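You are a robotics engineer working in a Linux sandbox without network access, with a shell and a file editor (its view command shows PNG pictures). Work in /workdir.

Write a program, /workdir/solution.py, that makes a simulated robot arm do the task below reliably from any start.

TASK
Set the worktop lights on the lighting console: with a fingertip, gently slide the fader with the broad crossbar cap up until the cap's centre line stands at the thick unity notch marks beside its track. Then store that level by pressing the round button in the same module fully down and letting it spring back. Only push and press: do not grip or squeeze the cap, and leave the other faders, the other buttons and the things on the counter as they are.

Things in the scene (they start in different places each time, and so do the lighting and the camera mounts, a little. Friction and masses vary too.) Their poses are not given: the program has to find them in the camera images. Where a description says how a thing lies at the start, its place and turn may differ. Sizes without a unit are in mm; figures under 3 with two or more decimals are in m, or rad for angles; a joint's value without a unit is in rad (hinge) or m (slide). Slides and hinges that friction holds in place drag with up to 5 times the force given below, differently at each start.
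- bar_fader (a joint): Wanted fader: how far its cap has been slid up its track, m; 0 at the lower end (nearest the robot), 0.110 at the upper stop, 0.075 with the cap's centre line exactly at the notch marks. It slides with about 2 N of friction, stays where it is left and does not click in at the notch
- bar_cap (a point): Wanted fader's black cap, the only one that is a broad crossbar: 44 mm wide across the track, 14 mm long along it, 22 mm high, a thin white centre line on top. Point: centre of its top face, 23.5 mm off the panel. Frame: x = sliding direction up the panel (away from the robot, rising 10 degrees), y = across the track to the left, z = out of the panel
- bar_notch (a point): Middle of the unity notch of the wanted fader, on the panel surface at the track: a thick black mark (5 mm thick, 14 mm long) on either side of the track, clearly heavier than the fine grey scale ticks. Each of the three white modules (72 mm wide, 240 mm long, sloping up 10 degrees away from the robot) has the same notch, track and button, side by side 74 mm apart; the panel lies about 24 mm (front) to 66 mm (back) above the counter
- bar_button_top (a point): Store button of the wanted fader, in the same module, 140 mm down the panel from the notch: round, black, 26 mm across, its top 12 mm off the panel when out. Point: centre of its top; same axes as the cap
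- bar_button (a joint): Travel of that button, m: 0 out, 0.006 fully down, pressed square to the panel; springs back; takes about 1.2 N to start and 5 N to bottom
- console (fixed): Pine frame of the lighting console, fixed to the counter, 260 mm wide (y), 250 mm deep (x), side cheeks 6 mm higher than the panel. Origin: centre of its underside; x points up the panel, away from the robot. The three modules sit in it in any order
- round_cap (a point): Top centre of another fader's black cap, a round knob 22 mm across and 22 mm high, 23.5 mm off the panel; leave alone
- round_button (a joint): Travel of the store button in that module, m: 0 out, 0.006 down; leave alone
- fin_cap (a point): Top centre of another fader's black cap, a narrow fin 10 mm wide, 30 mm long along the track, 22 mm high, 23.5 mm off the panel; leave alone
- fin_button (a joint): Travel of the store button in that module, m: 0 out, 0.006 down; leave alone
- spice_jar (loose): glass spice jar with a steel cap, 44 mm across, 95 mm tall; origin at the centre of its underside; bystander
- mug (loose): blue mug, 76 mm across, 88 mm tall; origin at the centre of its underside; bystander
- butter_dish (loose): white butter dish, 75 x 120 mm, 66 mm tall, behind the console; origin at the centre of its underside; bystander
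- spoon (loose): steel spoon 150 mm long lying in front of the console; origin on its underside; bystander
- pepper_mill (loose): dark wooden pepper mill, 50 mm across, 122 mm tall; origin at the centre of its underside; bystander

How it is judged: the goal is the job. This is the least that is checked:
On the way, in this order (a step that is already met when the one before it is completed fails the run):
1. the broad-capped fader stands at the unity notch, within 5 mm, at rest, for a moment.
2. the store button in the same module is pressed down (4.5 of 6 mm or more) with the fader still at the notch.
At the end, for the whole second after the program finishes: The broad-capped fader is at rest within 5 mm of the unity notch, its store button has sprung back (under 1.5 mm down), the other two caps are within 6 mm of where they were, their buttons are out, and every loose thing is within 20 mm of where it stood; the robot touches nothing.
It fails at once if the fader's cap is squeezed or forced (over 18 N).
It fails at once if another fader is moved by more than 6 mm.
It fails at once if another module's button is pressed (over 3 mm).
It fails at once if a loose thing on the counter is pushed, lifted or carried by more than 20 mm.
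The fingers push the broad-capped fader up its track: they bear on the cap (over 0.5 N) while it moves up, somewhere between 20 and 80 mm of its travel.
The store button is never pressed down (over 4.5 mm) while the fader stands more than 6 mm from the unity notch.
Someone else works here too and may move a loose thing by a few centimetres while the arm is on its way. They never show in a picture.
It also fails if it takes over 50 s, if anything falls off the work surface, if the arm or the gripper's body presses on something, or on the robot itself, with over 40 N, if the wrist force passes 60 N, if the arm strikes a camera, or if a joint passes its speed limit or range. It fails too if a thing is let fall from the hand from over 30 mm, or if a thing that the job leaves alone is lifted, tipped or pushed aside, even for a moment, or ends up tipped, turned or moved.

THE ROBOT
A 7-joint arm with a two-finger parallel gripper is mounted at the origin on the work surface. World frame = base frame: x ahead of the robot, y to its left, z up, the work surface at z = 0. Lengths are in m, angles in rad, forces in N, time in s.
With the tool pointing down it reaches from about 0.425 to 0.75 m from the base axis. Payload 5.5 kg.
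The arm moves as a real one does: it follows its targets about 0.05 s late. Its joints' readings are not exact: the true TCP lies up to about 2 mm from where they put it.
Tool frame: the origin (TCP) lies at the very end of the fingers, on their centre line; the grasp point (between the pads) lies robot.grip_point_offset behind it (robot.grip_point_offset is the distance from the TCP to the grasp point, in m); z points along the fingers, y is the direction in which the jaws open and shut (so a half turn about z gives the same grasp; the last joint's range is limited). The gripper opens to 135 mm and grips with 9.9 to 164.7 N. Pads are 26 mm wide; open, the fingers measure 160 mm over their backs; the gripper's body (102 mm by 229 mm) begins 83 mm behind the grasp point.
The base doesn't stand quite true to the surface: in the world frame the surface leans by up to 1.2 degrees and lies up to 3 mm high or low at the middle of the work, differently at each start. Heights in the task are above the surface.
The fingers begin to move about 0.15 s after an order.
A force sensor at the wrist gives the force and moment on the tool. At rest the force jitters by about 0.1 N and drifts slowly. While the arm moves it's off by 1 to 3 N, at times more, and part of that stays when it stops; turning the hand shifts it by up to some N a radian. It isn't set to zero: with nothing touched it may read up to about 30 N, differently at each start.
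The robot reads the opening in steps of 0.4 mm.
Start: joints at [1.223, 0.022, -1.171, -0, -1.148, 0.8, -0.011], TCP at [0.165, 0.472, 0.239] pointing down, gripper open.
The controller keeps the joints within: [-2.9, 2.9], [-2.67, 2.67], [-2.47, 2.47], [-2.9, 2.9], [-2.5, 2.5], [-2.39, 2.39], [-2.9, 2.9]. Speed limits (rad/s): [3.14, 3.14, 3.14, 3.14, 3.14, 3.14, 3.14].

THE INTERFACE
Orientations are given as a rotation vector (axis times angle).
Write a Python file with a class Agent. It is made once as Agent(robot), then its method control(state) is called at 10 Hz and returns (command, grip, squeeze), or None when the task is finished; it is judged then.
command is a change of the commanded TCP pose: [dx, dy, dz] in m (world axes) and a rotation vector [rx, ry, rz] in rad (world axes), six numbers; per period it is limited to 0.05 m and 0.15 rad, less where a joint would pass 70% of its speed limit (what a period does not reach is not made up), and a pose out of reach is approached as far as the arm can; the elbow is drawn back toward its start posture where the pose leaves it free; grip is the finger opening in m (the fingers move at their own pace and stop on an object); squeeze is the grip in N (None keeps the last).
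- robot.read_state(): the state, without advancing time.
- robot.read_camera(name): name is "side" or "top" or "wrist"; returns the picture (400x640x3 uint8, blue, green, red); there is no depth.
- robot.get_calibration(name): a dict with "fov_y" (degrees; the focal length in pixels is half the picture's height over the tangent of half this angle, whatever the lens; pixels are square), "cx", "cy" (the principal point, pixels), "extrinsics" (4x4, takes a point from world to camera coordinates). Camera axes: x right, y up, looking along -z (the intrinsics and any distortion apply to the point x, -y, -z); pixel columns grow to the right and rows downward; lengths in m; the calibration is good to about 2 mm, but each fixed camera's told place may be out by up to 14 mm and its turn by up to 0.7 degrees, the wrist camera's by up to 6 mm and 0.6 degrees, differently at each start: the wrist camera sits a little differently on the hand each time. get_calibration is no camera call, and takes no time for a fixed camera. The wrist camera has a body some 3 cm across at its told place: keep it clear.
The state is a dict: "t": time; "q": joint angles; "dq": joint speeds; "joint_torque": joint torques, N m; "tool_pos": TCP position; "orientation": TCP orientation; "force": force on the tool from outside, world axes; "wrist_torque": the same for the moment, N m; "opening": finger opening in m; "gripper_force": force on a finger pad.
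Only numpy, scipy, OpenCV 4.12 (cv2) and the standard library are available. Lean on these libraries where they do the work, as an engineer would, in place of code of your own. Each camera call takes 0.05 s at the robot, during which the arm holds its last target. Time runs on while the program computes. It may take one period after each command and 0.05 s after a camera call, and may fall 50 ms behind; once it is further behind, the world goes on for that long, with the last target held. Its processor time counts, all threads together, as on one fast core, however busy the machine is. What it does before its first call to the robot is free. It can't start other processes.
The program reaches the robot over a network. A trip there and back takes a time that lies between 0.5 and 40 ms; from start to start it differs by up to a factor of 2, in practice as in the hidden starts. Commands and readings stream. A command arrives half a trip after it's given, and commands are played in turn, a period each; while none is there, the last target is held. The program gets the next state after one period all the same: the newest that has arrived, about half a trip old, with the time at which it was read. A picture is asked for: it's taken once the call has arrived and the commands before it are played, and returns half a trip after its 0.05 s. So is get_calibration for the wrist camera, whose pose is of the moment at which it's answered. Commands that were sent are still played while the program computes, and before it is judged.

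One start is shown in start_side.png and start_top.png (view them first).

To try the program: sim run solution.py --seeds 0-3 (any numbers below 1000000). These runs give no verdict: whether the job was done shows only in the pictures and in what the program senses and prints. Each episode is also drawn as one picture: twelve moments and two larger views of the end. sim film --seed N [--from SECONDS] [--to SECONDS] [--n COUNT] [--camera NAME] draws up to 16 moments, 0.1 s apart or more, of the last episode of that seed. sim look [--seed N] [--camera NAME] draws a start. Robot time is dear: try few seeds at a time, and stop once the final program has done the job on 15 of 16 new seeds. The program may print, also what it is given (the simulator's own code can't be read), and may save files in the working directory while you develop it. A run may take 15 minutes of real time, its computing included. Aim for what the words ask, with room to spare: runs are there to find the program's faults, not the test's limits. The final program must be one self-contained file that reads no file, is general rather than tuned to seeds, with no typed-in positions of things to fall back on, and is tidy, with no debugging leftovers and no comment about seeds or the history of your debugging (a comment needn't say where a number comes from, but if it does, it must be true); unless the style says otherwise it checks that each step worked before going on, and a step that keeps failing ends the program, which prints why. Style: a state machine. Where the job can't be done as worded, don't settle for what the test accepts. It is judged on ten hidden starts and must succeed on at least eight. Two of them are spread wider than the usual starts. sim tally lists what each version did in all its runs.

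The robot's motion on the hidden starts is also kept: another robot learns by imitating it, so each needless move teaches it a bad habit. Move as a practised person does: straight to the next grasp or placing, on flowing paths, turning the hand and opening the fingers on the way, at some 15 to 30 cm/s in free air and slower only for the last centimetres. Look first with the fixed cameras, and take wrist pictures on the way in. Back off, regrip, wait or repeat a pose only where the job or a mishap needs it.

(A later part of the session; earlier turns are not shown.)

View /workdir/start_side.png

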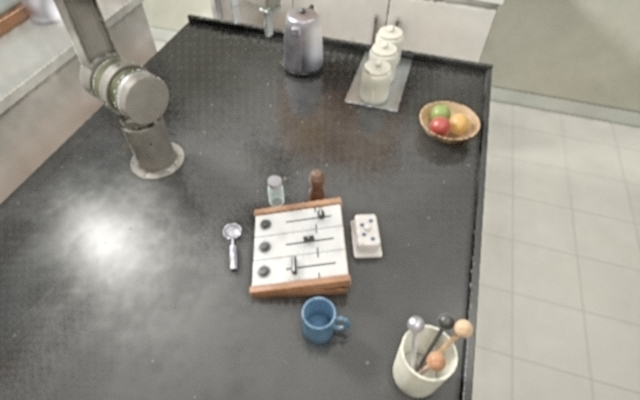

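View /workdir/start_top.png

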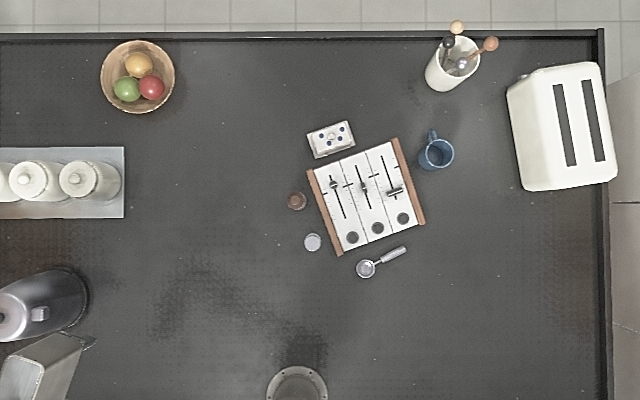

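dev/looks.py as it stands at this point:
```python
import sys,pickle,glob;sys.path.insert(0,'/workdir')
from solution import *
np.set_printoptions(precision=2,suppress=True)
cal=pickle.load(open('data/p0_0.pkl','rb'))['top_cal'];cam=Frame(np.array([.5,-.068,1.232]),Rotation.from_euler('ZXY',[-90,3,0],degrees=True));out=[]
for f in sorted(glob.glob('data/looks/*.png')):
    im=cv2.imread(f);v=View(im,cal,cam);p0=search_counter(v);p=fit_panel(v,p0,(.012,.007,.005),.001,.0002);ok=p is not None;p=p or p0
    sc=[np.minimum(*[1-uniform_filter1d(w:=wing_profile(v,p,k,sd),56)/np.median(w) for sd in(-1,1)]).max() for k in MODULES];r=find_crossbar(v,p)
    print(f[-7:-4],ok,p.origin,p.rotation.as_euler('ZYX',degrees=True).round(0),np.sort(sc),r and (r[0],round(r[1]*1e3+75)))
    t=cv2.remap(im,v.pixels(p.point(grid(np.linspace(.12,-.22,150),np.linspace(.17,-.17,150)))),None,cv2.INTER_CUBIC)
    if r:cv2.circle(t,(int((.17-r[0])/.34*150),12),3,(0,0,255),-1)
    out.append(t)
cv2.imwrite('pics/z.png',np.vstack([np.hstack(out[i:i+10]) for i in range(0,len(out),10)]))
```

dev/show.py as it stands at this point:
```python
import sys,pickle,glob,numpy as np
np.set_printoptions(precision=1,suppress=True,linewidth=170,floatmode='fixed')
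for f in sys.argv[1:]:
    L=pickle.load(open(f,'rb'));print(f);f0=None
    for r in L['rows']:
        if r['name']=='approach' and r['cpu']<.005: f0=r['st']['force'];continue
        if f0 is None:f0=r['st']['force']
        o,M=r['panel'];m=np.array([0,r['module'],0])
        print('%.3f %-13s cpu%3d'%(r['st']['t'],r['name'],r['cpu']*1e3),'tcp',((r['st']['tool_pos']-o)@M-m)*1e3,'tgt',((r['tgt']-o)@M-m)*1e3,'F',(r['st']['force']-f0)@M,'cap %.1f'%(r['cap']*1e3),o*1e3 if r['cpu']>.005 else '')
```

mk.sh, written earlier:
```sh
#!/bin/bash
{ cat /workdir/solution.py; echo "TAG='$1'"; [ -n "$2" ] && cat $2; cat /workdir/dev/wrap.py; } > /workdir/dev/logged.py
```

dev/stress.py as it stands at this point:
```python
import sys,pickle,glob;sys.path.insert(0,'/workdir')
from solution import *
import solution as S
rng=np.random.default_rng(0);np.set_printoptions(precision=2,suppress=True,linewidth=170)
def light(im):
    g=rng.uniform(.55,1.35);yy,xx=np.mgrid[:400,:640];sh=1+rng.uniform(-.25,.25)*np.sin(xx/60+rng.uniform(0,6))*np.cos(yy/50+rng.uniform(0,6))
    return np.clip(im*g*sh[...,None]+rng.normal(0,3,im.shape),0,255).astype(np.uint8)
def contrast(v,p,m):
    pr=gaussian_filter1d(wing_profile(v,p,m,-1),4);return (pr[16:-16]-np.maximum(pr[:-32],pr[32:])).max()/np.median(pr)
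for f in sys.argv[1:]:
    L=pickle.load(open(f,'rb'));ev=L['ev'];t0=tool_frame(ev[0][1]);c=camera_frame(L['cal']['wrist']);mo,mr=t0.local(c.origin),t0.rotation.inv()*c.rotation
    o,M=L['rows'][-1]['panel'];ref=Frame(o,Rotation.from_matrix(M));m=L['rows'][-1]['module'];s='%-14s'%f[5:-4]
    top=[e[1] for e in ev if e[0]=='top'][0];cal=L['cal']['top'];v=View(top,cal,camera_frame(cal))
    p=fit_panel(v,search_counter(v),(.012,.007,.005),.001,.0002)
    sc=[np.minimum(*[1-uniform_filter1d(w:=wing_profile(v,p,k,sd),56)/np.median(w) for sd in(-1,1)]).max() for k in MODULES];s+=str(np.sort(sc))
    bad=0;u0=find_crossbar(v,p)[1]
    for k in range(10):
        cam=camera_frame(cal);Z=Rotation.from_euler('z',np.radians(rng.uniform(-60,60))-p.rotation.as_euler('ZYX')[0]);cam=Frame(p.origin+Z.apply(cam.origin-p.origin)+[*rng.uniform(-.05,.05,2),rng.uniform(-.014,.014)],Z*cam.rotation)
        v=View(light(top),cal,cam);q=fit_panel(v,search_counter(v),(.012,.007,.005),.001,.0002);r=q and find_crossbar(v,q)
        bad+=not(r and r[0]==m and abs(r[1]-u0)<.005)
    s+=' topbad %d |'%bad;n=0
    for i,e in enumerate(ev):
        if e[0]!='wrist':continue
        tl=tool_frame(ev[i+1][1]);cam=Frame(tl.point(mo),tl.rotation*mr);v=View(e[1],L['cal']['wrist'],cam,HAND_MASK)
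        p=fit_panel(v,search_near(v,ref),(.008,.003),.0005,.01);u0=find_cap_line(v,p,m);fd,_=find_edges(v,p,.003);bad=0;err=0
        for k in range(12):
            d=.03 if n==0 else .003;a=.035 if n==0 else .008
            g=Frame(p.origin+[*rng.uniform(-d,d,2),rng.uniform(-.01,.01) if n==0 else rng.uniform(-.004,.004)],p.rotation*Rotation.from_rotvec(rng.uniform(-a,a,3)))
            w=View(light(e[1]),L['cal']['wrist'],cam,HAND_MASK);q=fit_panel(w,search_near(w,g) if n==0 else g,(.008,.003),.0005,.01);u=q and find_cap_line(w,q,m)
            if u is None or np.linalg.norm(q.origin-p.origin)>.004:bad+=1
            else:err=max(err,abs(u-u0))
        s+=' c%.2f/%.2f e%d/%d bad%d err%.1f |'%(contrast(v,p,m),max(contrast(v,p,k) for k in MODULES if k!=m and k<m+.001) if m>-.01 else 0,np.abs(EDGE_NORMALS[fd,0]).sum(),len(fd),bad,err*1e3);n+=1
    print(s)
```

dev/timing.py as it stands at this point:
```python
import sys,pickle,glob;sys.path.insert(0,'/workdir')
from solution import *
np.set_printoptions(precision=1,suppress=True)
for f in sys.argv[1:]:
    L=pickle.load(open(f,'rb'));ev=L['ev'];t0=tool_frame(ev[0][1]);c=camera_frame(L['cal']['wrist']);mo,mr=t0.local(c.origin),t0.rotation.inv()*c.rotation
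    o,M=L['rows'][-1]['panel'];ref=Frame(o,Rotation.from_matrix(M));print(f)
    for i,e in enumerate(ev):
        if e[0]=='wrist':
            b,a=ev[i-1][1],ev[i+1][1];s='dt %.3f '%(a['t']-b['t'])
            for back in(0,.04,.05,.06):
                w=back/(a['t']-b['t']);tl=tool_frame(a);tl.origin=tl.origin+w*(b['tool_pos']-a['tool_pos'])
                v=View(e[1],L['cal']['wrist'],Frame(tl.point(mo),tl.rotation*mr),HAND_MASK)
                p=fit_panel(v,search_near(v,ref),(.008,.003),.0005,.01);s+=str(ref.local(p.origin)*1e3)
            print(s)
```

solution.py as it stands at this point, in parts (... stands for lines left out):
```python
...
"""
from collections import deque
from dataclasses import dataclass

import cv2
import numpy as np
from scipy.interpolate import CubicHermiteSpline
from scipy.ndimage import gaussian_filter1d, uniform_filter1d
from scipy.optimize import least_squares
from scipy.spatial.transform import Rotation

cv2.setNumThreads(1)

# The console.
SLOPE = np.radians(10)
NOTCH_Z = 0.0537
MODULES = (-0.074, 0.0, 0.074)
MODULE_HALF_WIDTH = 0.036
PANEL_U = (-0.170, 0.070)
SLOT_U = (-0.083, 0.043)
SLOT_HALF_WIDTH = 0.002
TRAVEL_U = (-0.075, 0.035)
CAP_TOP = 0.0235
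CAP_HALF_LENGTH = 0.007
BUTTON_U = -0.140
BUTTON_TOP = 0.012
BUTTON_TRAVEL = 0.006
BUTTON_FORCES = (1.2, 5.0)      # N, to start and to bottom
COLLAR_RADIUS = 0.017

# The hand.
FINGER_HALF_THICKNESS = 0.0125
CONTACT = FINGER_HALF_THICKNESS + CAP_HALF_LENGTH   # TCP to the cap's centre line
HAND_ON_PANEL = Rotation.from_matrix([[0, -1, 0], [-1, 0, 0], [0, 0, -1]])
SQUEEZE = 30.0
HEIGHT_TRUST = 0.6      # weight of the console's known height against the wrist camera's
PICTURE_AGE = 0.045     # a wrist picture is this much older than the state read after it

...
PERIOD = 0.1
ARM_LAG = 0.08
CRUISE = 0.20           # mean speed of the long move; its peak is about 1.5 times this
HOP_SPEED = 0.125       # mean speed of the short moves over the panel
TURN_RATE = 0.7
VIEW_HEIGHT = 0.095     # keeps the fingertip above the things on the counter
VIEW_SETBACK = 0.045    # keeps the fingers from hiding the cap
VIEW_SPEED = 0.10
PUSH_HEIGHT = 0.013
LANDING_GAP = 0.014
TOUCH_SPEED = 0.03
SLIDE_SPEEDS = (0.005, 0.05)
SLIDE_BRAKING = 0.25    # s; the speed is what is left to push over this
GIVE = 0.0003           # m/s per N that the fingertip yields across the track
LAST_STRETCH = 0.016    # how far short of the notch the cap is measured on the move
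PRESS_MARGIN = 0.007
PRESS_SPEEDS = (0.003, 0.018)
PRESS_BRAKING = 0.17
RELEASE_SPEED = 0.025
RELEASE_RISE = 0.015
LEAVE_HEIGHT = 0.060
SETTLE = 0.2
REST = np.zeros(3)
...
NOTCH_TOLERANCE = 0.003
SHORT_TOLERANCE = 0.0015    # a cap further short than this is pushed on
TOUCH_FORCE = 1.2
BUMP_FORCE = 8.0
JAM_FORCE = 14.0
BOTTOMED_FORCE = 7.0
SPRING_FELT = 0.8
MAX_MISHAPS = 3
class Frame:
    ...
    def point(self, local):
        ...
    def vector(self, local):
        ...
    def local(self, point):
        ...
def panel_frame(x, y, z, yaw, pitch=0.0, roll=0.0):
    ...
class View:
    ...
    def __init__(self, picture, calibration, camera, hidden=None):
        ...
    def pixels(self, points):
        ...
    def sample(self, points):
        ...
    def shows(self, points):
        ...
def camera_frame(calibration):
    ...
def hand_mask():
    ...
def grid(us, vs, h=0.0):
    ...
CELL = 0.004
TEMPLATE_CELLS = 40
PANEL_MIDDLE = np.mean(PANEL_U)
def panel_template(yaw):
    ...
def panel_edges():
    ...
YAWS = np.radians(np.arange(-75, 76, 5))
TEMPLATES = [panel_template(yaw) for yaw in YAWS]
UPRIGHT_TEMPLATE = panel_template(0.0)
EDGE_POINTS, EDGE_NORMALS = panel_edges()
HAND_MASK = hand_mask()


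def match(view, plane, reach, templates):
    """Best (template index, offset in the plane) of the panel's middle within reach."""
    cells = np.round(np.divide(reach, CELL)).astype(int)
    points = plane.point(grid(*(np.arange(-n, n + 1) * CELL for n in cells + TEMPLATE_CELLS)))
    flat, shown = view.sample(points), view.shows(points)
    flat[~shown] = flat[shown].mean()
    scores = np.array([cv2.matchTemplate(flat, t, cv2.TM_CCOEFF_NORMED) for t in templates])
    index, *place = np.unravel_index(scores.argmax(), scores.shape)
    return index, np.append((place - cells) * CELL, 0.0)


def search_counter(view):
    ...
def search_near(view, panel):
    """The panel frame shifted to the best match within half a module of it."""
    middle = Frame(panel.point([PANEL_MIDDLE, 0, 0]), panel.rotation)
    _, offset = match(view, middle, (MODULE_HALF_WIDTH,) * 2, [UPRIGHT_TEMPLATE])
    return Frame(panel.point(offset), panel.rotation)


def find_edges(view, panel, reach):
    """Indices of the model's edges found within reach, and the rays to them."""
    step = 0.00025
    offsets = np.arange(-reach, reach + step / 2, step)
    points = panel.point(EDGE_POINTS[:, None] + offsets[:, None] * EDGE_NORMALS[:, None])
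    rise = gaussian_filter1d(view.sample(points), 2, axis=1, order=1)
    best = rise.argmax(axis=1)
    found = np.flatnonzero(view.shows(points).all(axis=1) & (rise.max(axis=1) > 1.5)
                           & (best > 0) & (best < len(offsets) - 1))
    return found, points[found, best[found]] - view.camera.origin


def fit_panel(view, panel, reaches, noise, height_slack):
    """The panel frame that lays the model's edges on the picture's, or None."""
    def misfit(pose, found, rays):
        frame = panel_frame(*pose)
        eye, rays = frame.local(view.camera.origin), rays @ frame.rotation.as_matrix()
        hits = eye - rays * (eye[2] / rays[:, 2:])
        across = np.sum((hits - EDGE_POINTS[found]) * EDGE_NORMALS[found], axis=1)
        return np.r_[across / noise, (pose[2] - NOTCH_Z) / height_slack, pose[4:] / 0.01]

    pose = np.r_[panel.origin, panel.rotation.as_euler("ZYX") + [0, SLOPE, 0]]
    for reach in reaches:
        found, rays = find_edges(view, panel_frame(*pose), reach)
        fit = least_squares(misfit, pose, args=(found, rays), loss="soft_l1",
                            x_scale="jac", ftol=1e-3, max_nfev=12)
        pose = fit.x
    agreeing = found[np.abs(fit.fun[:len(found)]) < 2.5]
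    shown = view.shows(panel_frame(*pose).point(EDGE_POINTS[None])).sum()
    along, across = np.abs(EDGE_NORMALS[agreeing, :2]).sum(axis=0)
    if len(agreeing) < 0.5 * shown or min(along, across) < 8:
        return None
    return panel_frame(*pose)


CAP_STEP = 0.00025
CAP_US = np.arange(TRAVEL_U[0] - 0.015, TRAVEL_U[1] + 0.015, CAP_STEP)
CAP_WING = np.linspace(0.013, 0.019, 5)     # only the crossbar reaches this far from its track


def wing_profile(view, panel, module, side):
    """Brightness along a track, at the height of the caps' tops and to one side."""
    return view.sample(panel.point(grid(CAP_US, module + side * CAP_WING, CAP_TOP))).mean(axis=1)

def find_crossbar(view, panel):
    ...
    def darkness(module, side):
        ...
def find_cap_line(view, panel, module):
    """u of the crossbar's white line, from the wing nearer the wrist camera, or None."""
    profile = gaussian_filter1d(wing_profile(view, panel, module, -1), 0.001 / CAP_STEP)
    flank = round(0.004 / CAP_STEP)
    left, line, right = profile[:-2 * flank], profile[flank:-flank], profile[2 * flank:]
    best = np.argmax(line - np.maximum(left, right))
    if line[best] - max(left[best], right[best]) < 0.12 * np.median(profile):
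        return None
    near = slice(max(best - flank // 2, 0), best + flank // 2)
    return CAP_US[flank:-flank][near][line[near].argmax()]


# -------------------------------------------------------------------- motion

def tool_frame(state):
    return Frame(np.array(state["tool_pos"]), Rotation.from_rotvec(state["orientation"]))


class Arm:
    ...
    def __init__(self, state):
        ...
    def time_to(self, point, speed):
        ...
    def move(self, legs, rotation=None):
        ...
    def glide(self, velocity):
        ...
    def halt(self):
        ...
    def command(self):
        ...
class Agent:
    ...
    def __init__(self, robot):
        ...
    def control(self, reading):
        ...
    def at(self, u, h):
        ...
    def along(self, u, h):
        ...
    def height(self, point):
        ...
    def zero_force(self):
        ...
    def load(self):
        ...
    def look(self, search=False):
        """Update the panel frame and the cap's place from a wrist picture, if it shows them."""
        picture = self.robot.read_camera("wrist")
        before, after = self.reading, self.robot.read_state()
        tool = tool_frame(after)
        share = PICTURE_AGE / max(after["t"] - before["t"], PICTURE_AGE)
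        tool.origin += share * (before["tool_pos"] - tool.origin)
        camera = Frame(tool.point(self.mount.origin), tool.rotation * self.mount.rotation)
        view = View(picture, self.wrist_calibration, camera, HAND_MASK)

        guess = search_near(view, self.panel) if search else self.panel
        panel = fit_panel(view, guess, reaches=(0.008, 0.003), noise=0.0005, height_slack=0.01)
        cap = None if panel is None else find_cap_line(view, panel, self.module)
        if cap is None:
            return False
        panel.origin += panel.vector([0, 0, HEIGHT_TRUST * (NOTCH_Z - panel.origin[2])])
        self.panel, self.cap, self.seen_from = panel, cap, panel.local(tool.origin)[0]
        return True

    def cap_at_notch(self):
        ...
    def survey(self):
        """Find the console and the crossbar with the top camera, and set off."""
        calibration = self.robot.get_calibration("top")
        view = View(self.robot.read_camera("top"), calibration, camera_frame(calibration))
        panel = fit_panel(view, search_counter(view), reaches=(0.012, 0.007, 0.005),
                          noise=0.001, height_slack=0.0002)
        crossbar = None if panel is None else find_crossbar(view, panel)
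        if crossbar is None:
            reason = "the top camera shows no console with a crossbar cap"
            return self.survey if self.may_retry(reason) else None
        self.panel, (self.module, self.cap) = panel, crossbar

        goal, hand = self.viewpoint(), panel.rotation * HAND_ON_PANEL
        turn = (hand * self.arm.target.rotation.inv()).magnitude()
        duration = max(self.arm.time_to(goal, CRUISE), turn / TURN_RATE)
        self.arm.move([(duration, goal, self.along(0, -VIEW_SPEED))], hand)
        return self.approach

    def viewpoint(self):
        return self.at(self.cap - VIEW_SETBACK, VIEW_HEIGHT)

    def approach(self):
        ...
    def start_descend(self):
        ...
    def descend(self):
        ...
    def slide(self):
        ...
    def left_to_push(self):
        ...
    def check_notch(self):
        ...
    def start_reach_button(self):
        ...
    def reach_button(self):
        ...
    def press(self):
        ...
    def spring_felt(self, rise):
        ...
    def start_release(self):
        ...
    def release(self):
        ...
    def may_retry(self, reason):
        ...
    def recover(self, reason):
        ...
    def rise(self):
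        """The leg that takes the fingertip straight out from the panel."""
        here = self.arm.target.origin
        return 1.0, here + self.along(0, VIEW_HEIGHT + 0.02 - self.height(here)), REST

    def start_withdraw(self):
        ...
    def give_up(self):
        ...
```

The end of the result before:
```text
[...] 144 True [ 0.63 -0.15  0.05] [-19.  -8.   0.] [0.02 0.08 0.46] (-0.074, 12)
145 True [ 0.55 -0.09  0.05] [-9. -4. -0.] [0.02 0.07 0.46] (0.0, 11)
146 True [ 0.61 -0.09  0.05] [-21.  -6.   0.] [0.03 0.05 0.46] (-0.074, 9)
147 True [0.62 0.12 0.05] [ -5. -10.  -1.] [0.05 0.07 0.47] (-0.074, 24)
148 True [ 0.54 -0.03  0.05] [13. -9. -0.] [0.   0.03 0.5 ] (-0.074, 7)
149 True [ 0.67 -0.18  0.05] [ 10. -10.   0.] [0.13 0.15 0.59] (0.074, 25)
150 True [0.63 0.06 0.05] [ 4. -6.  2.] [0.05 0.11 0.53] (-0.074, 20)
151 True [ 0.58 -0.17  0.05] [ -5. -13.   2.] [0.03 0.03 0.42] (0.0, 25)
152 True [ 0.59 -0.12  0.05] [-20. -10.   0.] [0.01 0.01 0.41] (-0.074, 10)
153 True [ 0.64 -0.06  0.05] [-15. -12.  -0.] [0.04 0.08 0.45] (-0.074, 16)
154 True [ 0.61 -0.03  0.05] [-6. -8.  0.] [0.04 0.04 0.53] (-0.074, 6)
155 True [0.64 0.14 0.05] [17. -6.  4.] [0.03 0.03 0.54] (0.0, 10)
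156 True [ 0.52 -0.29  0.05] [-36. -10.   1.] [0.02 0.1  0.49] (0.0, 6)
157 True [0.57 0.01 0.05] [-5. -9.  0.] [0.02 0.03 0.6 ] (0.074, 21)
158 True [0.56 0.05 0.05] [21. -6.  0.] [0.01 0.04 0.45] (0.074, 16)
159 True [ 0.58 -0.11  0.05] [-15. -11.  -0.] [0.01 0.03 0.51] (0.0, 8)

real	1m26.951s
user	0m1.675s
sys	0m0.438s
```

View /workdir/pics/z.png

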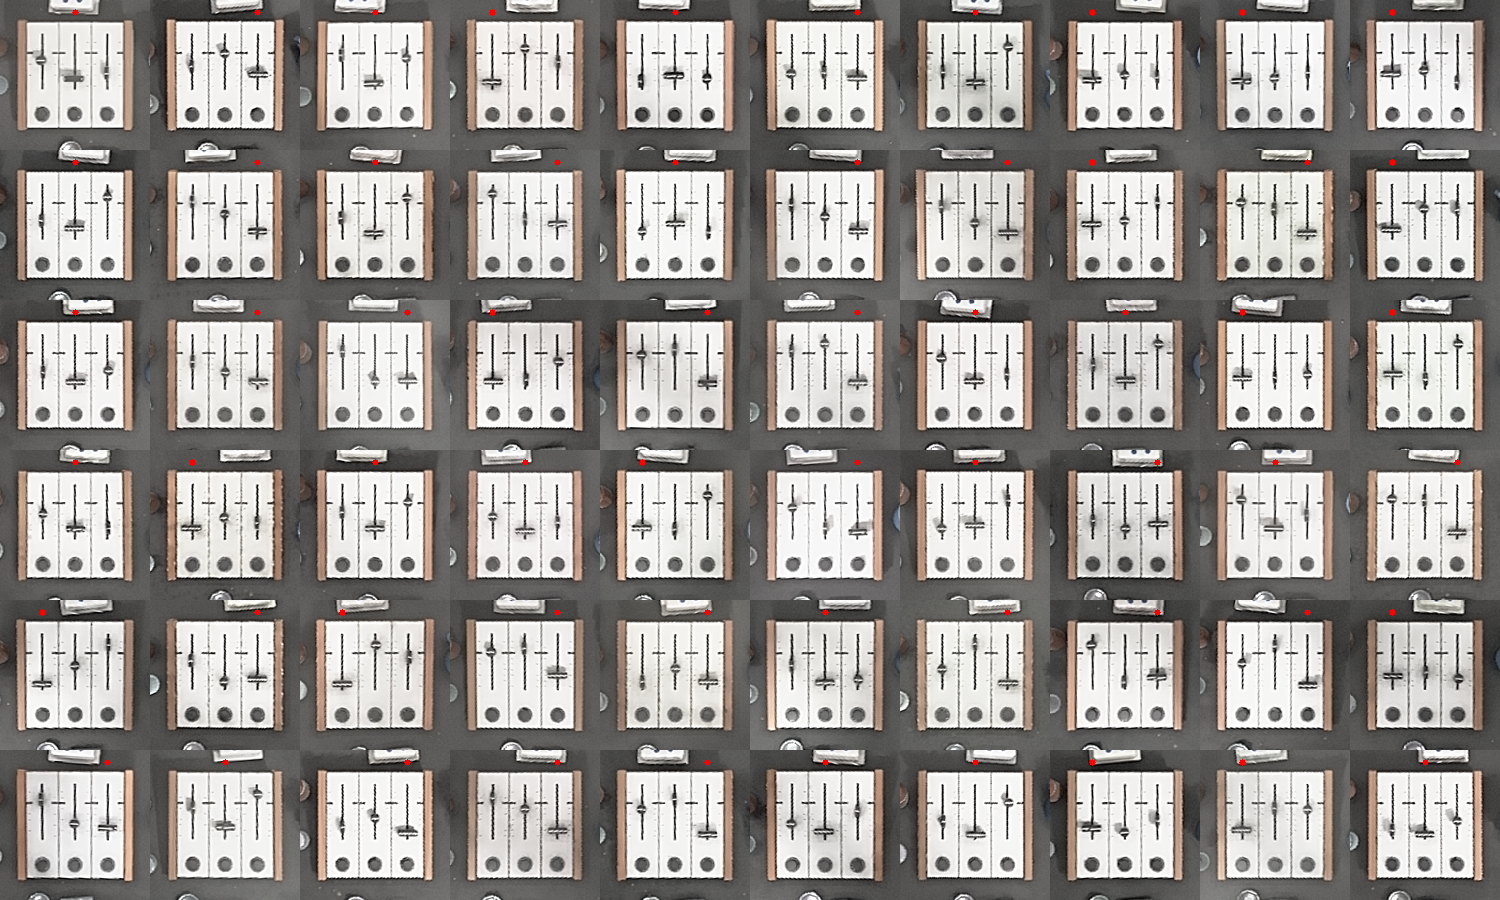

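```bash
cd /workdir; python3 - <<'E'
s=open('solution.py').read()
def rep(a,b):
    global s
    assert s.count(a)==1,a
    s=s.replace(a,b)
a=s.index('    profile = gaussian_filter1d(wing_profile');b=s.index('# -------------------------------------------------------------------- motion')
s=s[:a]+'''    profile = gaussian_filter1d(wing_profile(view, panel, module, -1), 0.001 / CAP_STEP)
    profile = np.log(profile + 20)      # contrast as a ratio, which a shadow leaves much as it is
    flank = round(0.0045 / CAP_STEP)
    darkest = minimum_filter1d(profile, flank + 1)
    contrast = profile[flank:-flank] - np.maximum(darkest[:-2 * flank], darkest[2 * flank:])
    return CAP_US[flank + contrast.argmax()] if contrast.max() > LINE_CONTRAST else None


'''+s[b:]
rep("gaussian_filter1d, uniform_filter1d","gaussian_filter1d, minimum_filter1d, uniform_filter1d")
rep("CAP_STEP = 0.00025\n","CAP_STEP = 0.00025\nLINE_CONTRAST = 0.15\n")
rep('''noise, height_slack):
    """The panel frame that lays the model's edges on the picture's, or None."""''','''noise, slack):
    """The panel frame that lays the model's edges on the picture's, or None.

    Edges are sought within each of the reaches in turn; slack is how far height (m)
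    and lean (rad) may stray from those of a console on a level counter.
    """''')
rep("(pose[2] - NOTCH_Z) / height_slack, pose[4:] / 0.01]","(pose[2] - NOTCH_Z) / slack, pose[4:] / slack]")
rep("noise=0.001, height_slack=0.0002","noise=0.001, slack=0.0002")
rep("reaches=(0.008, 0.003), noise=0.0005, height_slack=0.01","reaches=(0.010, 0.005, 0.003), noise=0.0005, slack=0.01")
rep("FINGER_HALF_THICKNESS = 0.0125","FINGER_HALF_THICKNESS = 0.013")
rep("        return self.at(self.cap - VIEW_SETBACK, VIEW_HEIGHT)","        return self.at(self.cap - VIEW_SETBACK, VIEW_HEIGHT + self.mishaps * VIEW_STEP)")
rep("VIEW_SPEED = 0.10\n","VIEW_STEP = 0.025       # after each mishap the view is taken from this much higher\nVIEW_SPEED = 0.10\n")
rep('''        here = self.arm.target.origin
        return 1.0, here + self.along(0, VIEW_HEIGHT + 0.02 - self.height(here)), REST''','''        here = self.arm.target.origin
        lift = self.height(self.viewpoint()) + VIEW_STEP - self.height(here)
        return max(lift / HOP_SPEED, 0.5), here + self.along(0, lift), REST''')
open('solution.py','w').write(s)
t=open('dev/stress.py').read().replace("(.008,.003)","(.010,.005,.003)").replace("range(12)","range(30)")
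t=t.replace("pr=gaussian_filter1d(wing_profile(v,p,m,-1),4);return (pr[16:-16]-np.maximum(pr[:-32],pr[32:])).max()/np.median(pr)","pr=np.log(gaussian_filter1d(wing_profile(v,p,m,-1),4)+20);d=minimum_filter1d(pr,19);return (pr[18:-18]-np.maximum(d[:-36],d[36:])).max()")
t=t.replace("k<m+.001","k<m")
open('dev/stress.py','w').write(t)
E
python3 dev/stress.py data/a_* data/b_* data/c_6*; python3 dev/looks.py | awk '{print}' | grep -c True; python3 dev/looks.py | grep -e False -e None -e '^12[2-7]' -e ^149
```

```text
a_555_254     [0.04 0.14 0.53] topbad 0 | c0.49/0.08 e66/167 bad0 err0.3 | c0.50/0.00 e55/134 bad0 err0.0 | c0.55/0.01 e53/135 bad0 err0.0 | c0.52/0.01 e60/158 bad0 err0.3 |
a_665_-125    [0.03 0.03 0.52] topbad 0 | c0.78/0.00 e58/136 bad0 err0.0 | c0.88/0.01 e40/98 bad0 err0.0 | c0.86/0.00 e40/99 bad0 err0.3 | c0.64/0.01 e45/128 bad0 err0.3 |
b_581_-21     [0.01 0.03 0.48] topbad 0 | c0.53/0.03 e72/174 bad0 err0.3 | c0.67/0.01 e54/133 bad0 err0.3 | c0.68/0.01 e52/133 bad0 err0.0 | c0.56/0.02 e63/159 bad0 err0.3 |
b_587_48      [0.01 0.03 0.52] topbad 0 | c0.64/0.03 e55/131 bad0 err0.3 | c0.68/0.01 e40/99 bad0 err0.0 | c0.69/0.01 e40/97 bad0 err0.3 | c0.66/0.01 e52/134 bad0 err0.0 |
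b_701_-85     [0.02 0.04 0.48] topbad 0 | c0.73/0.01 e53/129 bad0 err0.0 | c0.76/0.01 e41/99 bad0 err0.3 | c0.76/0.01 e40/97 bad0 err0.3 | c0.64/0.01 e44/122 bad0 err0.0 |
b_726_75      [0.02 0.04 0.51] topbad 0 | c0.74/0.00 e31/70 bad3 err0.3 | c0.76/0.00 e16/37 bad0 err0.3 | c0.74/0.00 e16/36 bad0 err0.0 | c0.67/0.00 e20/62 bad0 err0.3 |
c_620_205     [0.03 0.05 0.57] topbad 0 | c0.69/0.01 e56/132 bad0 err0.0 | c0.86/0.01 e41/98 bad0 err0.3 | c0.87/0.01 e40/97 bad0 err0.0 | c0.66/0.01 e45/124 bad0 err0.3 |
c_698_-31     [0.01 0.02 0.46] topbad 0 | c0.46/0.02 e72/171 bad0 err0.0 | c0.37/0.02 e53/136 bad0 err0.3 | c0.39/0.04 e51/135 bad0 err0.3 | c0.40/0.01 e61/162 bad0 err0.0 |
60
122 True [ 0.59 -0.14  0.05] [-27. -10.   0.] [0.01 0.01 0.37] (-0.074, 16)
123 True [ 0.52 -0.26  0.05] [-26. -10.   0.] [0.04 0.1  0.47] (0.074, 14)
124 True [ 0.58 -0.01  0.05] [  2. -10.  -0.] [0.01 0.17 0.57] (-0.074, 10)
125 True [ 0.59 -0.05  0.05] [-21. -10.   0.] [0.02 0.03 0.47] (-0.074, 12)
126 True [0.65 0.17 0.05] [ 23. -10.  -0.] [0.02 0.09 0.52] (0.0, 12)
127 True [ 0.59 -0.14  0.05] [ 24. -10.   0.] [0.09 0.15 0.5 ] (0.0, 18)
149 True [ 0.67 -0.18  0.05] [ 10. -10.   0.] [0.14 0.15 0.59] (0.074, 25)
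```

```bash
cd /workdir; cat > dev/s2.py <<'E'
import sys,pickle;sys.path.insert(0,'/workdir')
from solution import *
np.set_printoptions(precision=1,suppress=True);rng=np.random.default_rng(1)
L=pickle.load(open('data/b_726_75.pkl','rb'));ev=L['ev'];t0=tool_frame(ev[0][1]);c=camera_frame(L['cal']['wrist']);mo,mr=t0.local(c.origin),t0.rotation.inv()*c.rotation
o,M=L['rows'][-1]['panel'];ref=Frame(o,Rotation.from_matrix(M));i=[i for i,e in enumerate(ev) if e[0]=='wrist'][0]
tl=tool_frame(ev[i+1][1]);v=View(ev[i][1],L['cal']['wrist'],Frame(tl.point(mo),tl.rotation*mr),HAND_MASK);A=((.01,.005,.003),.0005,.01)
p=fit_panel(v,search_near(v,ref),*A);n=0
for k in range(200):
    r=rng.uniform(-.035,.035,3);g=Frame(p.origin+[*rng.uniform(-.03,.03,2),rng.uniform(-.01,.01)],p.rotation*Rotation.from_rotvec(r));s=search_near(v,g);q=fit_panel(v,s,*A)
    if q is None or np.linalg.norm(q.origin-p.origin)>.003:n+=1;print(p.local(g.origin)*1e3,np.degrees(r),p.local(s.origin)*1e3,q and p.local(q.origin)*1e3)
print(n)
E
python3 dev/s2.py
```

```text
0
```

```bash
cd /workdir; python3 - <<'E'
s=open('dev/s2.py').read()
s=s.replace("    r=rng.uniform","    gn=rng.uniform(.55,1.35);yy,xx=np.mgrid[:400,:640];sh=1+rng.uniform(-.25,.25)*np.sin(xx/60+rng.uniform(0,6))*np.cos(yy/50+rng.uniform(0,6));im=np.clip(ev[i][1]*gn*sh[...,None]+rng.normal(0,3,(400,640,3)),0,255).astype(np.uint8);v=View(im,L['cal']['wrist'],v.camera,HAND_MASK)\n    r=rng.uniform").replace("print(p.local(g","print(round(gn,2),p.local(g")
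open('dev/s2.py','w').write(s)
E
python3 dev/s2.py
```

```text
1.23 [-3.8 15.2 -0.7] [ 0.3  1.5 -1.3] [  3.6 -13.   -1. ] None
1.23 [-16.8 -30.9  -5.5] [-1.8 -0.8 -1.1] [ -0.5 -11.3  -5.9] None
0.91 [ 8.7 -2.8  3.5] [ 1.5  0.5 -1.9] [  0.3 -14.6   3.3] None
0.98 [-15.1 -31.8   4. ] [ 1.9  1.6 -0.9] [  1.1 -16.1   4.1] None
1.31 [ 7.4 -2.7  7.4] [ 0.5  0.1 -1. ] [ -0.8 -14.6   7.3] None
1.29 [ 13.6 -26.8   7.9] [ 0.6 -0.6 -0.5] [ -2.3 -14.7   7.9] None
0.75 [ 24.5 -12.7   3.2] [-1.   0.6 -1.4] [60.7 -5.6  2.7] [73.4  0.9 -1. ]
1.32 [-18.3   9.8   2.4] [ 1.1  1.3 -1.3] [  1.1 -14.6   1.5] None
1.07 [-23.4 -28.5  10. ] [ 1.2  0.1 -1.8] [  1.  -17.3  10.2] None
9
```

```bash
cd /workdir; python3 - <<'E'
s=open('solution.py').read()
def rep(a,b):
    global s
    assert s.count(a)==1,a
    s=s.replace(a,b)
a=s.index('def match(view');b=s.index('def find_edges')
s=s[:a]+'''def cell_grid(plane, cells_u, cells_v):
    """World points a CELL apart, to either side of a plane's origin."""
    return plane.point(grid(*(np.arange(-n, n + 1) * CELL for n in (cells_u, cells_v))))


def search_counter(view):
    """Rough panel frame, from a search of the counter within the arm's reach."""
    middle_z = NOTCH_Z + PANEL_MIDDLE * np.sin(SLOPE)
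    points = cell_grid(Frame(np.array([0.55, 0.0, middle_z]), Rotation.identity()), 115, 178)
    flat = view.sample(points)
    scores = np.array([cv2.matchTemplate(flat, t, cv2.TM_CCOEFF_NORMED) for t in TEMPLATES])
    turn, row, column = np.unravel_index(scores.argmax(), scores.shape)
    middle = panel_frame(*points[row + TEMPLATE_CELLS, column + TEMPLATE_CELLS], YAWS[turn])
    return Frame(middle.point([-PANEL_MIDDLE, 0, 0]), middle.rotation)


def search_near(view, panel):
    """The panel frame shifted to the best match within half a module of it."""
    reach = round(MODULE_HALF_WIDTH / CELL)
    middle = Frame(panel.point([PANEL_MIDDLE, 0, 0]), panel.rotation)
    points = cell_grid(middle, TEMPLATE_CELLS, TEMPLATE_CELLS)
    scores = cv2.matchTemplate(np.pad(UPRIGHT_TEMPLATE, reach), view.sample(points),
                               cv2.TM_CCOEFF_NORMED, mask=view.shows(points).astype(np.uint8))
    place = np.unravel_index(np.nanargmax(scores), scores.shape)
    return Frame(panel.point([*np.subtract(reach, place) * CELL, 0]), panel.rotation)


'''+s[b:]
a=s.index('    shown = view.shows(panel_frame(*pose)');b=s.index('CAP_STEP = ')
s=s[:a]+'''    shown = view.shows(panel_frame(*pose).point(EDGE_POINTS[None]))[0]
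    support, expected = (np.abs(EDGE_NORMALS[i, :2]).sum(axis=0) for i in (agreeing, shown))
    return panel_frame(*pose) if np.all(support > np.maximum(0.5 * expected, 8)) else None


'''+s[b:]
open('solution.py','w').write(s)
E
python3 dev/s2.py; sed 's/^    return panel_frame(\*pose) if np.all/    RAT.append(support\/expected)\n&/; s/^CELL = /RAT=[]\nCELL = /' solution.py > dev/sol_dbg.py
python3 dev/stress.py data/a_* data/b_* data/c_6*
sed 's/from solution import/from sol_dbg import/' dev/looks.py > dev/l2.py; echo "print(np.sort(np.array(RAT),0)[:5])" >> dev/l2.py; python3 dev/l2.py | grep -v True
sed 's/from solution import/from sol_dbg import/; s/(0,.04,.05,.06)/(.045,)/' dev/timing.py > dev/l3.py; echo "print(np.sort(np.array(RAT)*100,0)[:5])" >> dev/l3.py; python3 dev/l3.py data/[abc]_* | tail -5
```

```text
0.91 [ 8.7 -2.8  3.5] [ 1.5  0.5 -1.9] [44.8 -0.   3.3] None
0.65 [  5.  -25.8   8.9] [-1.7 -0.6 -0.9] [41.3 -2.4  8.6] None
0.7 [-2.9  3.9  9. ] [-1.1 -0.9  0.7] [33.2  0.3  9.6] None
0.6 [4.2 7.9 4.7] [-1.5  0.   0.2] [40.3  0.   4.9] None
0.75 [ 24.5 -12.7   3.2] [-1.   0.6 -1.4] [60.8 -1.5  2.7] [73.5  1.  -1.4]
0.94 [17.8 31.3 -8.8] [ 0.6 -1.   0.8] [54.2  3.8 -8.4] None
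6
a_555_254     [0.04 0.14 0.53] topbad 0 | c0.49/0.08 e66/167 bad0 err0.3 | c0.50/0.00 e55/134 bad0 err0.0 | c0.55/0.01 e53/135 bad0 err0.0 | c0.52/0.01 e60/158 bad0 err0.3 |
a_665_-125    [0.03 0.03 0.52] topbad 0 | c0.78/0.00 e58/136 bad0 err0.0 | c0.88/0.01 e40/98 bad0 err0.0 | c0.86/0.00 e40/99 bad0 err0.3 | c0.64/0.01 e45/128 bad0 err0.3 |
b_581_-21     [0.01 0.03 0.48] topbad 0 | c0.53/0.03 e72/174 bad0 err0.3 | c0.67/0.01 e54/133 bad0 err0.3 | c0.68/0.01 e52/133 bad0 err0.0 | c0.56/0.02 e63/159 bad0 err0.3 |
b_587_48      [0.01 0.03 0.52] topbad 0 | c0.64/0.03 e55/131 bad0 err0.3 | c0.68/0.01 e40/99 bad0 err0.0 | c0.69/0.01 e40/97 bad0 err0.3 | c0.66/0.01 e52/134 bad0 err0.0 |
b_701_-85     [0.02 0.04 0.48] topbad 0 | c0.73/0.01 e53/129 bad0 err0.0 | c0.76/0.01 e41/99 bad0 err0.3 | c0.76/0.01 e40/97 bad0 err0.3 | c0.64/0.01 e44/122 bad0 err0.0 |
b_726_75      [0.02 0.04 0.51] topbad 0 | c0.74/0.00 e31/70 bad1 err0.3 | c0.76/0.00 e16/37 bad0 err0.3 | c0.74/0.00 e16/36 bad0 err0.0 | c0.67/0.00 e20/62 bad0 err0.3 |
c_620_205     [0.03 0.05 0.57] topbad 0 | c0.69/0.01 e56/132 bad0 err0.0 | c0.86/0.01 e41/98 bad0 err0.3 | c0.87/0.01 e40/97 bad0 err0.0 | c0.66/0.01 e45/124 bad0 err0.3 |
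c_698_-31     [0.01 0.02 0.46] topbad 0 | c0.46/0.02 e72/171 bad0 err0.0 | c0.37/0.02 e53/136 bad0 err0.3 | c0.39/0.04 e51/135 bad0 err0.3 | c0.40/0.01 e61/162 bad0 err0.0 |
[[0.89 0.89]
 [0.93 0.92]
 [0.94 0.92]
 [0.95 0.92]
 [0.95 0.92]]
[[88.4 78.5]
 [89.4 78.9]
 [89.4 79.5]
 [89.4 80.6]
 [89.4 83.9]]
```

```bash
cd /workdir; python3 - <<'E'
s=open('solution.py').read()
def rep(a,b):
    global s
    assert s.count(a)==1,a
    s=s.replace(a,b)
rep('''    scores = cv2.matchTemplate(np.pad(UPRIGHT_TEMPLATE, reach), view.sample(points),
                               cv2.TM_CCOEFF_NORMED, mask=view.shows(points).astype(np.uint8))
''','''    shown = cv2.erode(view.shows(points).astype(np.uint8), None)
    scores = cv2.matchTemplate(detail(np.pad(UPRIGHT_TEMPLATE, reach)), detail(view.sample(points)),
                               cv2.TM_CCOEFF_NORMED, mask=shown)
''')
rep('''def search_near(''','''def detail(image):
    """The image without its broad light and shade."""
    return cv2.GaussianBlur(image, (0, 0), 1) - cv2.GaussianBlur(image, (0, 0), 3)


def search_near(''')
rep("np.maximum(0.5 * expected, 8)","np.maximum(0.6 * expected, 8)")
open('solution.py','w').write(s)
E
python3 dev/s2.py; python3 dev/stress.py data/a_* data/b_* data/c_6*
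```

```text
0
a_555_254     [0.04 0.14 0.53] topbad 0 | c0.49/0.08 e66/167 bad0 err0.3 | c0.50/0.00 e55/134 bad0 err0.0 | c0.55/0.01 e53/135 bad0 err0.0 | c0.52/0.01 e60/158 bad0 err0.3 |
a_665_-125    [0.03 0.03 0.52] topbad 0 | c0.78/0.00 e58/136 bad0 err0.0 | c0.88/0.01 e40/98 bad0 err0.0 | c0.86/0.00 e40/99 bad0 err0.3 | c0.64/0.01 e45/128 bad0 err0.3 |
b_581_-21     [0.01 0.03 0.48] topbad 0 | c0.53/0.03 e72/174 bad0 err0.3 | c0.67/0.01 e54/133 bad0 err0.3 | c0.68/0.01 e52/133 bad0 err0.0 | c0.56/0.02 e63/159 bad0 err0.3 |
b_587_48      [0.01 0.03 0.52] topbad 0 | c0.64/0.03 e55/131 bad0 err0.3 | c0.68/0.01 e40/99 bad0 err0.0 | c0.69/0.01 e40/97 bad0 err0.3 | c0.66/0.01 e52/134 bad0 err0.0 |
b_701_-85     [0.02 0.04 0.48] topbad 0 | c0.73/0.01 e53/129 bad0 err0.0 | c0.76/0.01 e41/99 bad0 err0.3 | c0.76/0.01 e40/97 bad0 err0.3 | c0.64/0.01 e44/122 bad0 err0.0 |
b_726_75      [0.02 0.04 0.51] topbad 0 | c0.74/0.00 e31/70 bad0 err0.3 | c0.76/0.00 e16/37 bad0 err0.0 | c0.74/0.00 e16/36 bad0 err0.0 | c0.67/0.00 e20/62 bad0 err0.3 |
c_620_205     [0.03 0.05 0.57] topbad 0 | c0.69/0.01 e56/132 bad0 err0.0 | c0.86/0.01 e41/98 bad0 err0.3 | c0.87/0.01 e40/97 bad0 err0.0 | c0.66/0.01 e45/124 bad0 err0.3 |
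c_698_-31     [0.01 0.02 0.46] topbad 0 | c0.46/0.02 e72/171 bad0 err0.0 | c0.37/0.02 e53/136 bad0 err0.3 | c0.39/0.04 e51/135 bad0 err0.3 | c0.40/0.01 e61/162 bad0 err0.0 |
```

```bash
cd /workdir; dev/mk.sh d; for s in 148 137 156; do sim run dev/logged.py --seeds $s | grep -v drawn; done; python3 dev/stats.py data/d_*
cat > dev/inject.py <<'E'

_B=Agent
class Agent(_B):
    _n=0;_over=False;_spr=0
    def look(s,search=False):
        s._n+=1
        if s._n==1: return False
        return super().look(search)
    def slide(s):
        r=super().slide()
        if s.measured and not s._over: s._over=True; s.push_to+=0.008
        return r
    def spring_felt(s,rise):
        s._spr+=1
        return False if s._spr==2 else super().spring_felt(rise)
E
dev/mk.sh inj dev/inject.py; sim run dev/logged.py --seeds 100; python3 dev/show.py data/inj_* | awk '{ if ($2!=p || $0 ~ /\] *$/) print; p=$2 }'
```

```text
seed 148: ran (12.11 s)
  peaks (forces smoothed over 0.04 s; joint_speed as a share of its limit): {'wrist_N': 13.97, 'joint_speed': 0.36}
  printed:
    Level stored with the cap -0.2 mm from the notch.
    log d_568_-26
1 run
seed 137: ran (12.32 s)
  peaks (forces smoothed over 0.04 s; joint_speed as a share of its limit): {'wrist_N': 9.83, 'joint_speed': 0.26}
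  printed:
    Level stored with the cap +0.3 mm from the notch.
    log d_669_-180
1 run
seed 156: ran (12.11 s)
  peaks (forces smoothed over 0.04 s; joint_speed as a share of its limit): {'wrist_N': 10.45, 'joint_speed': 0.28}
  printed:
    Level stored with the cap +0.3 mm from the notch.
    log d_533_-282
1 run
d_533_-282       yaw -37 mod  0 cap0   3.8 end  0.5/ 0.3 skew -0.4 z 53.6 bottom  8.1 truez 55.8 pushh  8.1-11.3 drag  3.5 tang  4.3 |F|  5.7 press 10.4 vmax 0.29 T 10.7 pics 4 cpu 21
d_568_-26        yaw  11 mod -1 cap0   4.3 end  0.3/-0.2 skew -2.4 z 53.8 bottom  6.3 truez 54.1 pushh  9.9-13.2 drag  2.8 tang  2.7 |F|  4.9 press 13.4 vmax 0.32 T 10.7 pics 4 cpu 18
d_669_-180       yaw -15 mod -1 cap0  27.0 end  0.5/ 0.3 skew  0.5 z 52.5 bottom  6.4 truez 52.9 pushh 10.6-13.9 drag  6.6 tang  4.1 |F|  8.6 press 10.1 vmax 0.31 T 10.9 pics 4 cpu 18
seed 100: ran (26.98 s)
  peaks (forces smoothed over 0.04 s; joint_speed as a share of its limit): {'wrist_N': 13.04, 'joint_speed': 0.25}
  printed:
    Trying again: the wrist camera doesn't show the crossbar on the way in.
    Trying again: the cap went past the notch.
    Trying again: the button didn't spring back.
    Level stored with the cap -0.7 mm from the notch.
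    log inj_646_92
seed 100 drawn, picture: /workdir/pics/film_24_100.png
1 run
0.025 survey        cpu 71 tcp [-451.8  366.2  266.8] tgt [-450.4  364.7  266.5] F [0.0 0.0 0.0] cap -55.5 [646.8  92.9  53.6]
4.017 approach      cpu 16 tcp [-108.9  -23.4  131.5] tgt [-107.4  -22.5  108.2] F [0.2 0.2 1.1] cap -57.7 [652.4 117.1  52.1]
4.208 descend       cpu  0 tcp [-108.4  -22.9  120.3] tgt [-104.9  -19.1   94.6] F [ 0.1 -0.1  2.8] cap -57.7 
5.408 slide         cpu  0 tcp [-87.7   1.8  10.1] tgt [-78.8  -0.0  13.0] F [-0.6 -0.5 -1.5] cap -57.7 
6.508 slide         cpu 16 tcp [-37.6   1.6  12.1] tgt [-27.0   0.8  13.0] F [-6.0  1.4  2.0] cap -14.0 [653.4 117.2  52.7]
7.600 check_notch   cpu 18 tcp [-12.3   1.5  12.4] tgt [-10.8   1.1  16.0] F [-5.7  0.2  0.3] cap 9.3 [652.5 117.2  52.6]
9.692 approach      cpu 17 tcp [-33.4   1.1 153.7] tgt [-32.5  -0.2 135.0] F [-0.3 -0.2  0.6] cap 9.3 [651.6 116.8  52.3]
9.892 descend       cpu  0 tcp [-35.6   0.8 144.6] tgt [-27.6  -0.2 124.0] F [ 0.5 -0.3  1.9] cap 9.3 
11.492 slide         cpu 12 tcp [36.2 -0.9  8.4] tgt [30.0 -0.2 12.2] F [ 0.4 -0.0 -0.9] cap 9.3 [651.8 117.0  53.0]
12.592 check_notch   cpu 15 tcp [25.3 -0.7 13.0] tgt [22.5 -0.9 12.0] F [ 6.2 -2.0 -1.7] cap 7.0 [652.4 117.1  53.0]
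12.783 slide         cpu  0 tcp [25.3 -0.7 13.0] tgt [19.7 -1.0 11.9] F [ 6.4 -2.3 -1.7] cap 7.0 
13.483 check_notch   cpu 15 tcp [18.2 -0.8 13.0] tgt [15.2 -1.3 14.5] F [ 6.4 -1.2 -0.8] cap 0.0 [652.4 117.1  52.9]
15.575 approach      cpu 19 tcp [-43.0   1.1 156.5] tgt [-46.4   0.1 135.0] F [-0.5 -0.8  0.6] cap -0.5 [652.1 116.9  52.4]
15.767 reach_button  cpu  0 tcp [-46.0   0.6 145.5] tgt [-50.8   0.1 124.1] F [ 1.0 -0.6  2.0] cap -0.5 
17.067 press         cpu  0 tcp [-141.9   -0.2   19.3] tgt [-140.0   -0.0   15.5] F [-0.3 -0.5 -1.2] cap -0.5 
18.467 release       cpu  0 tcp [-139.3    1.0    4.7] tgt [-140.0   -0.0    6.5] F [-0.6 -1.5 12.6] cap -0.5 
21.567 approach      cpu 15 tcp [-51.4  -0.7 181.4] tgt [-47.2   0.5 159.3] F [2.0 0.7 0.7] cap -0.5 [651.2 117.2  52.1]
21.767 reach_button  cpu  0 tcp [-48.1   0.1 172.1] tgt [-51.0   0.5 147.7] F [-1.3 -0.5  3.8] cap -0.5 
23.167 press         cpu  0 tcp [-141.8    0.7   18.5] tgt [-140.0    0.0   15.4] F [-2.0 -0.1 -1.1] cap -0.5 
24.267 release       cpu  0 tcp [-138.9    0.7    3.8] tgt [-140.0    0.0    5.2] F [-1.2 -2.2 12.2] cap -0.5 
25.567 release       cpu 21 tcp [-141.3   -0.4   62.7] tgt [-141.8   -0.5   61.8] F [-1.3 -0.3 -0.4] cap -0.7 [652.8 117.2  52.6]
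```

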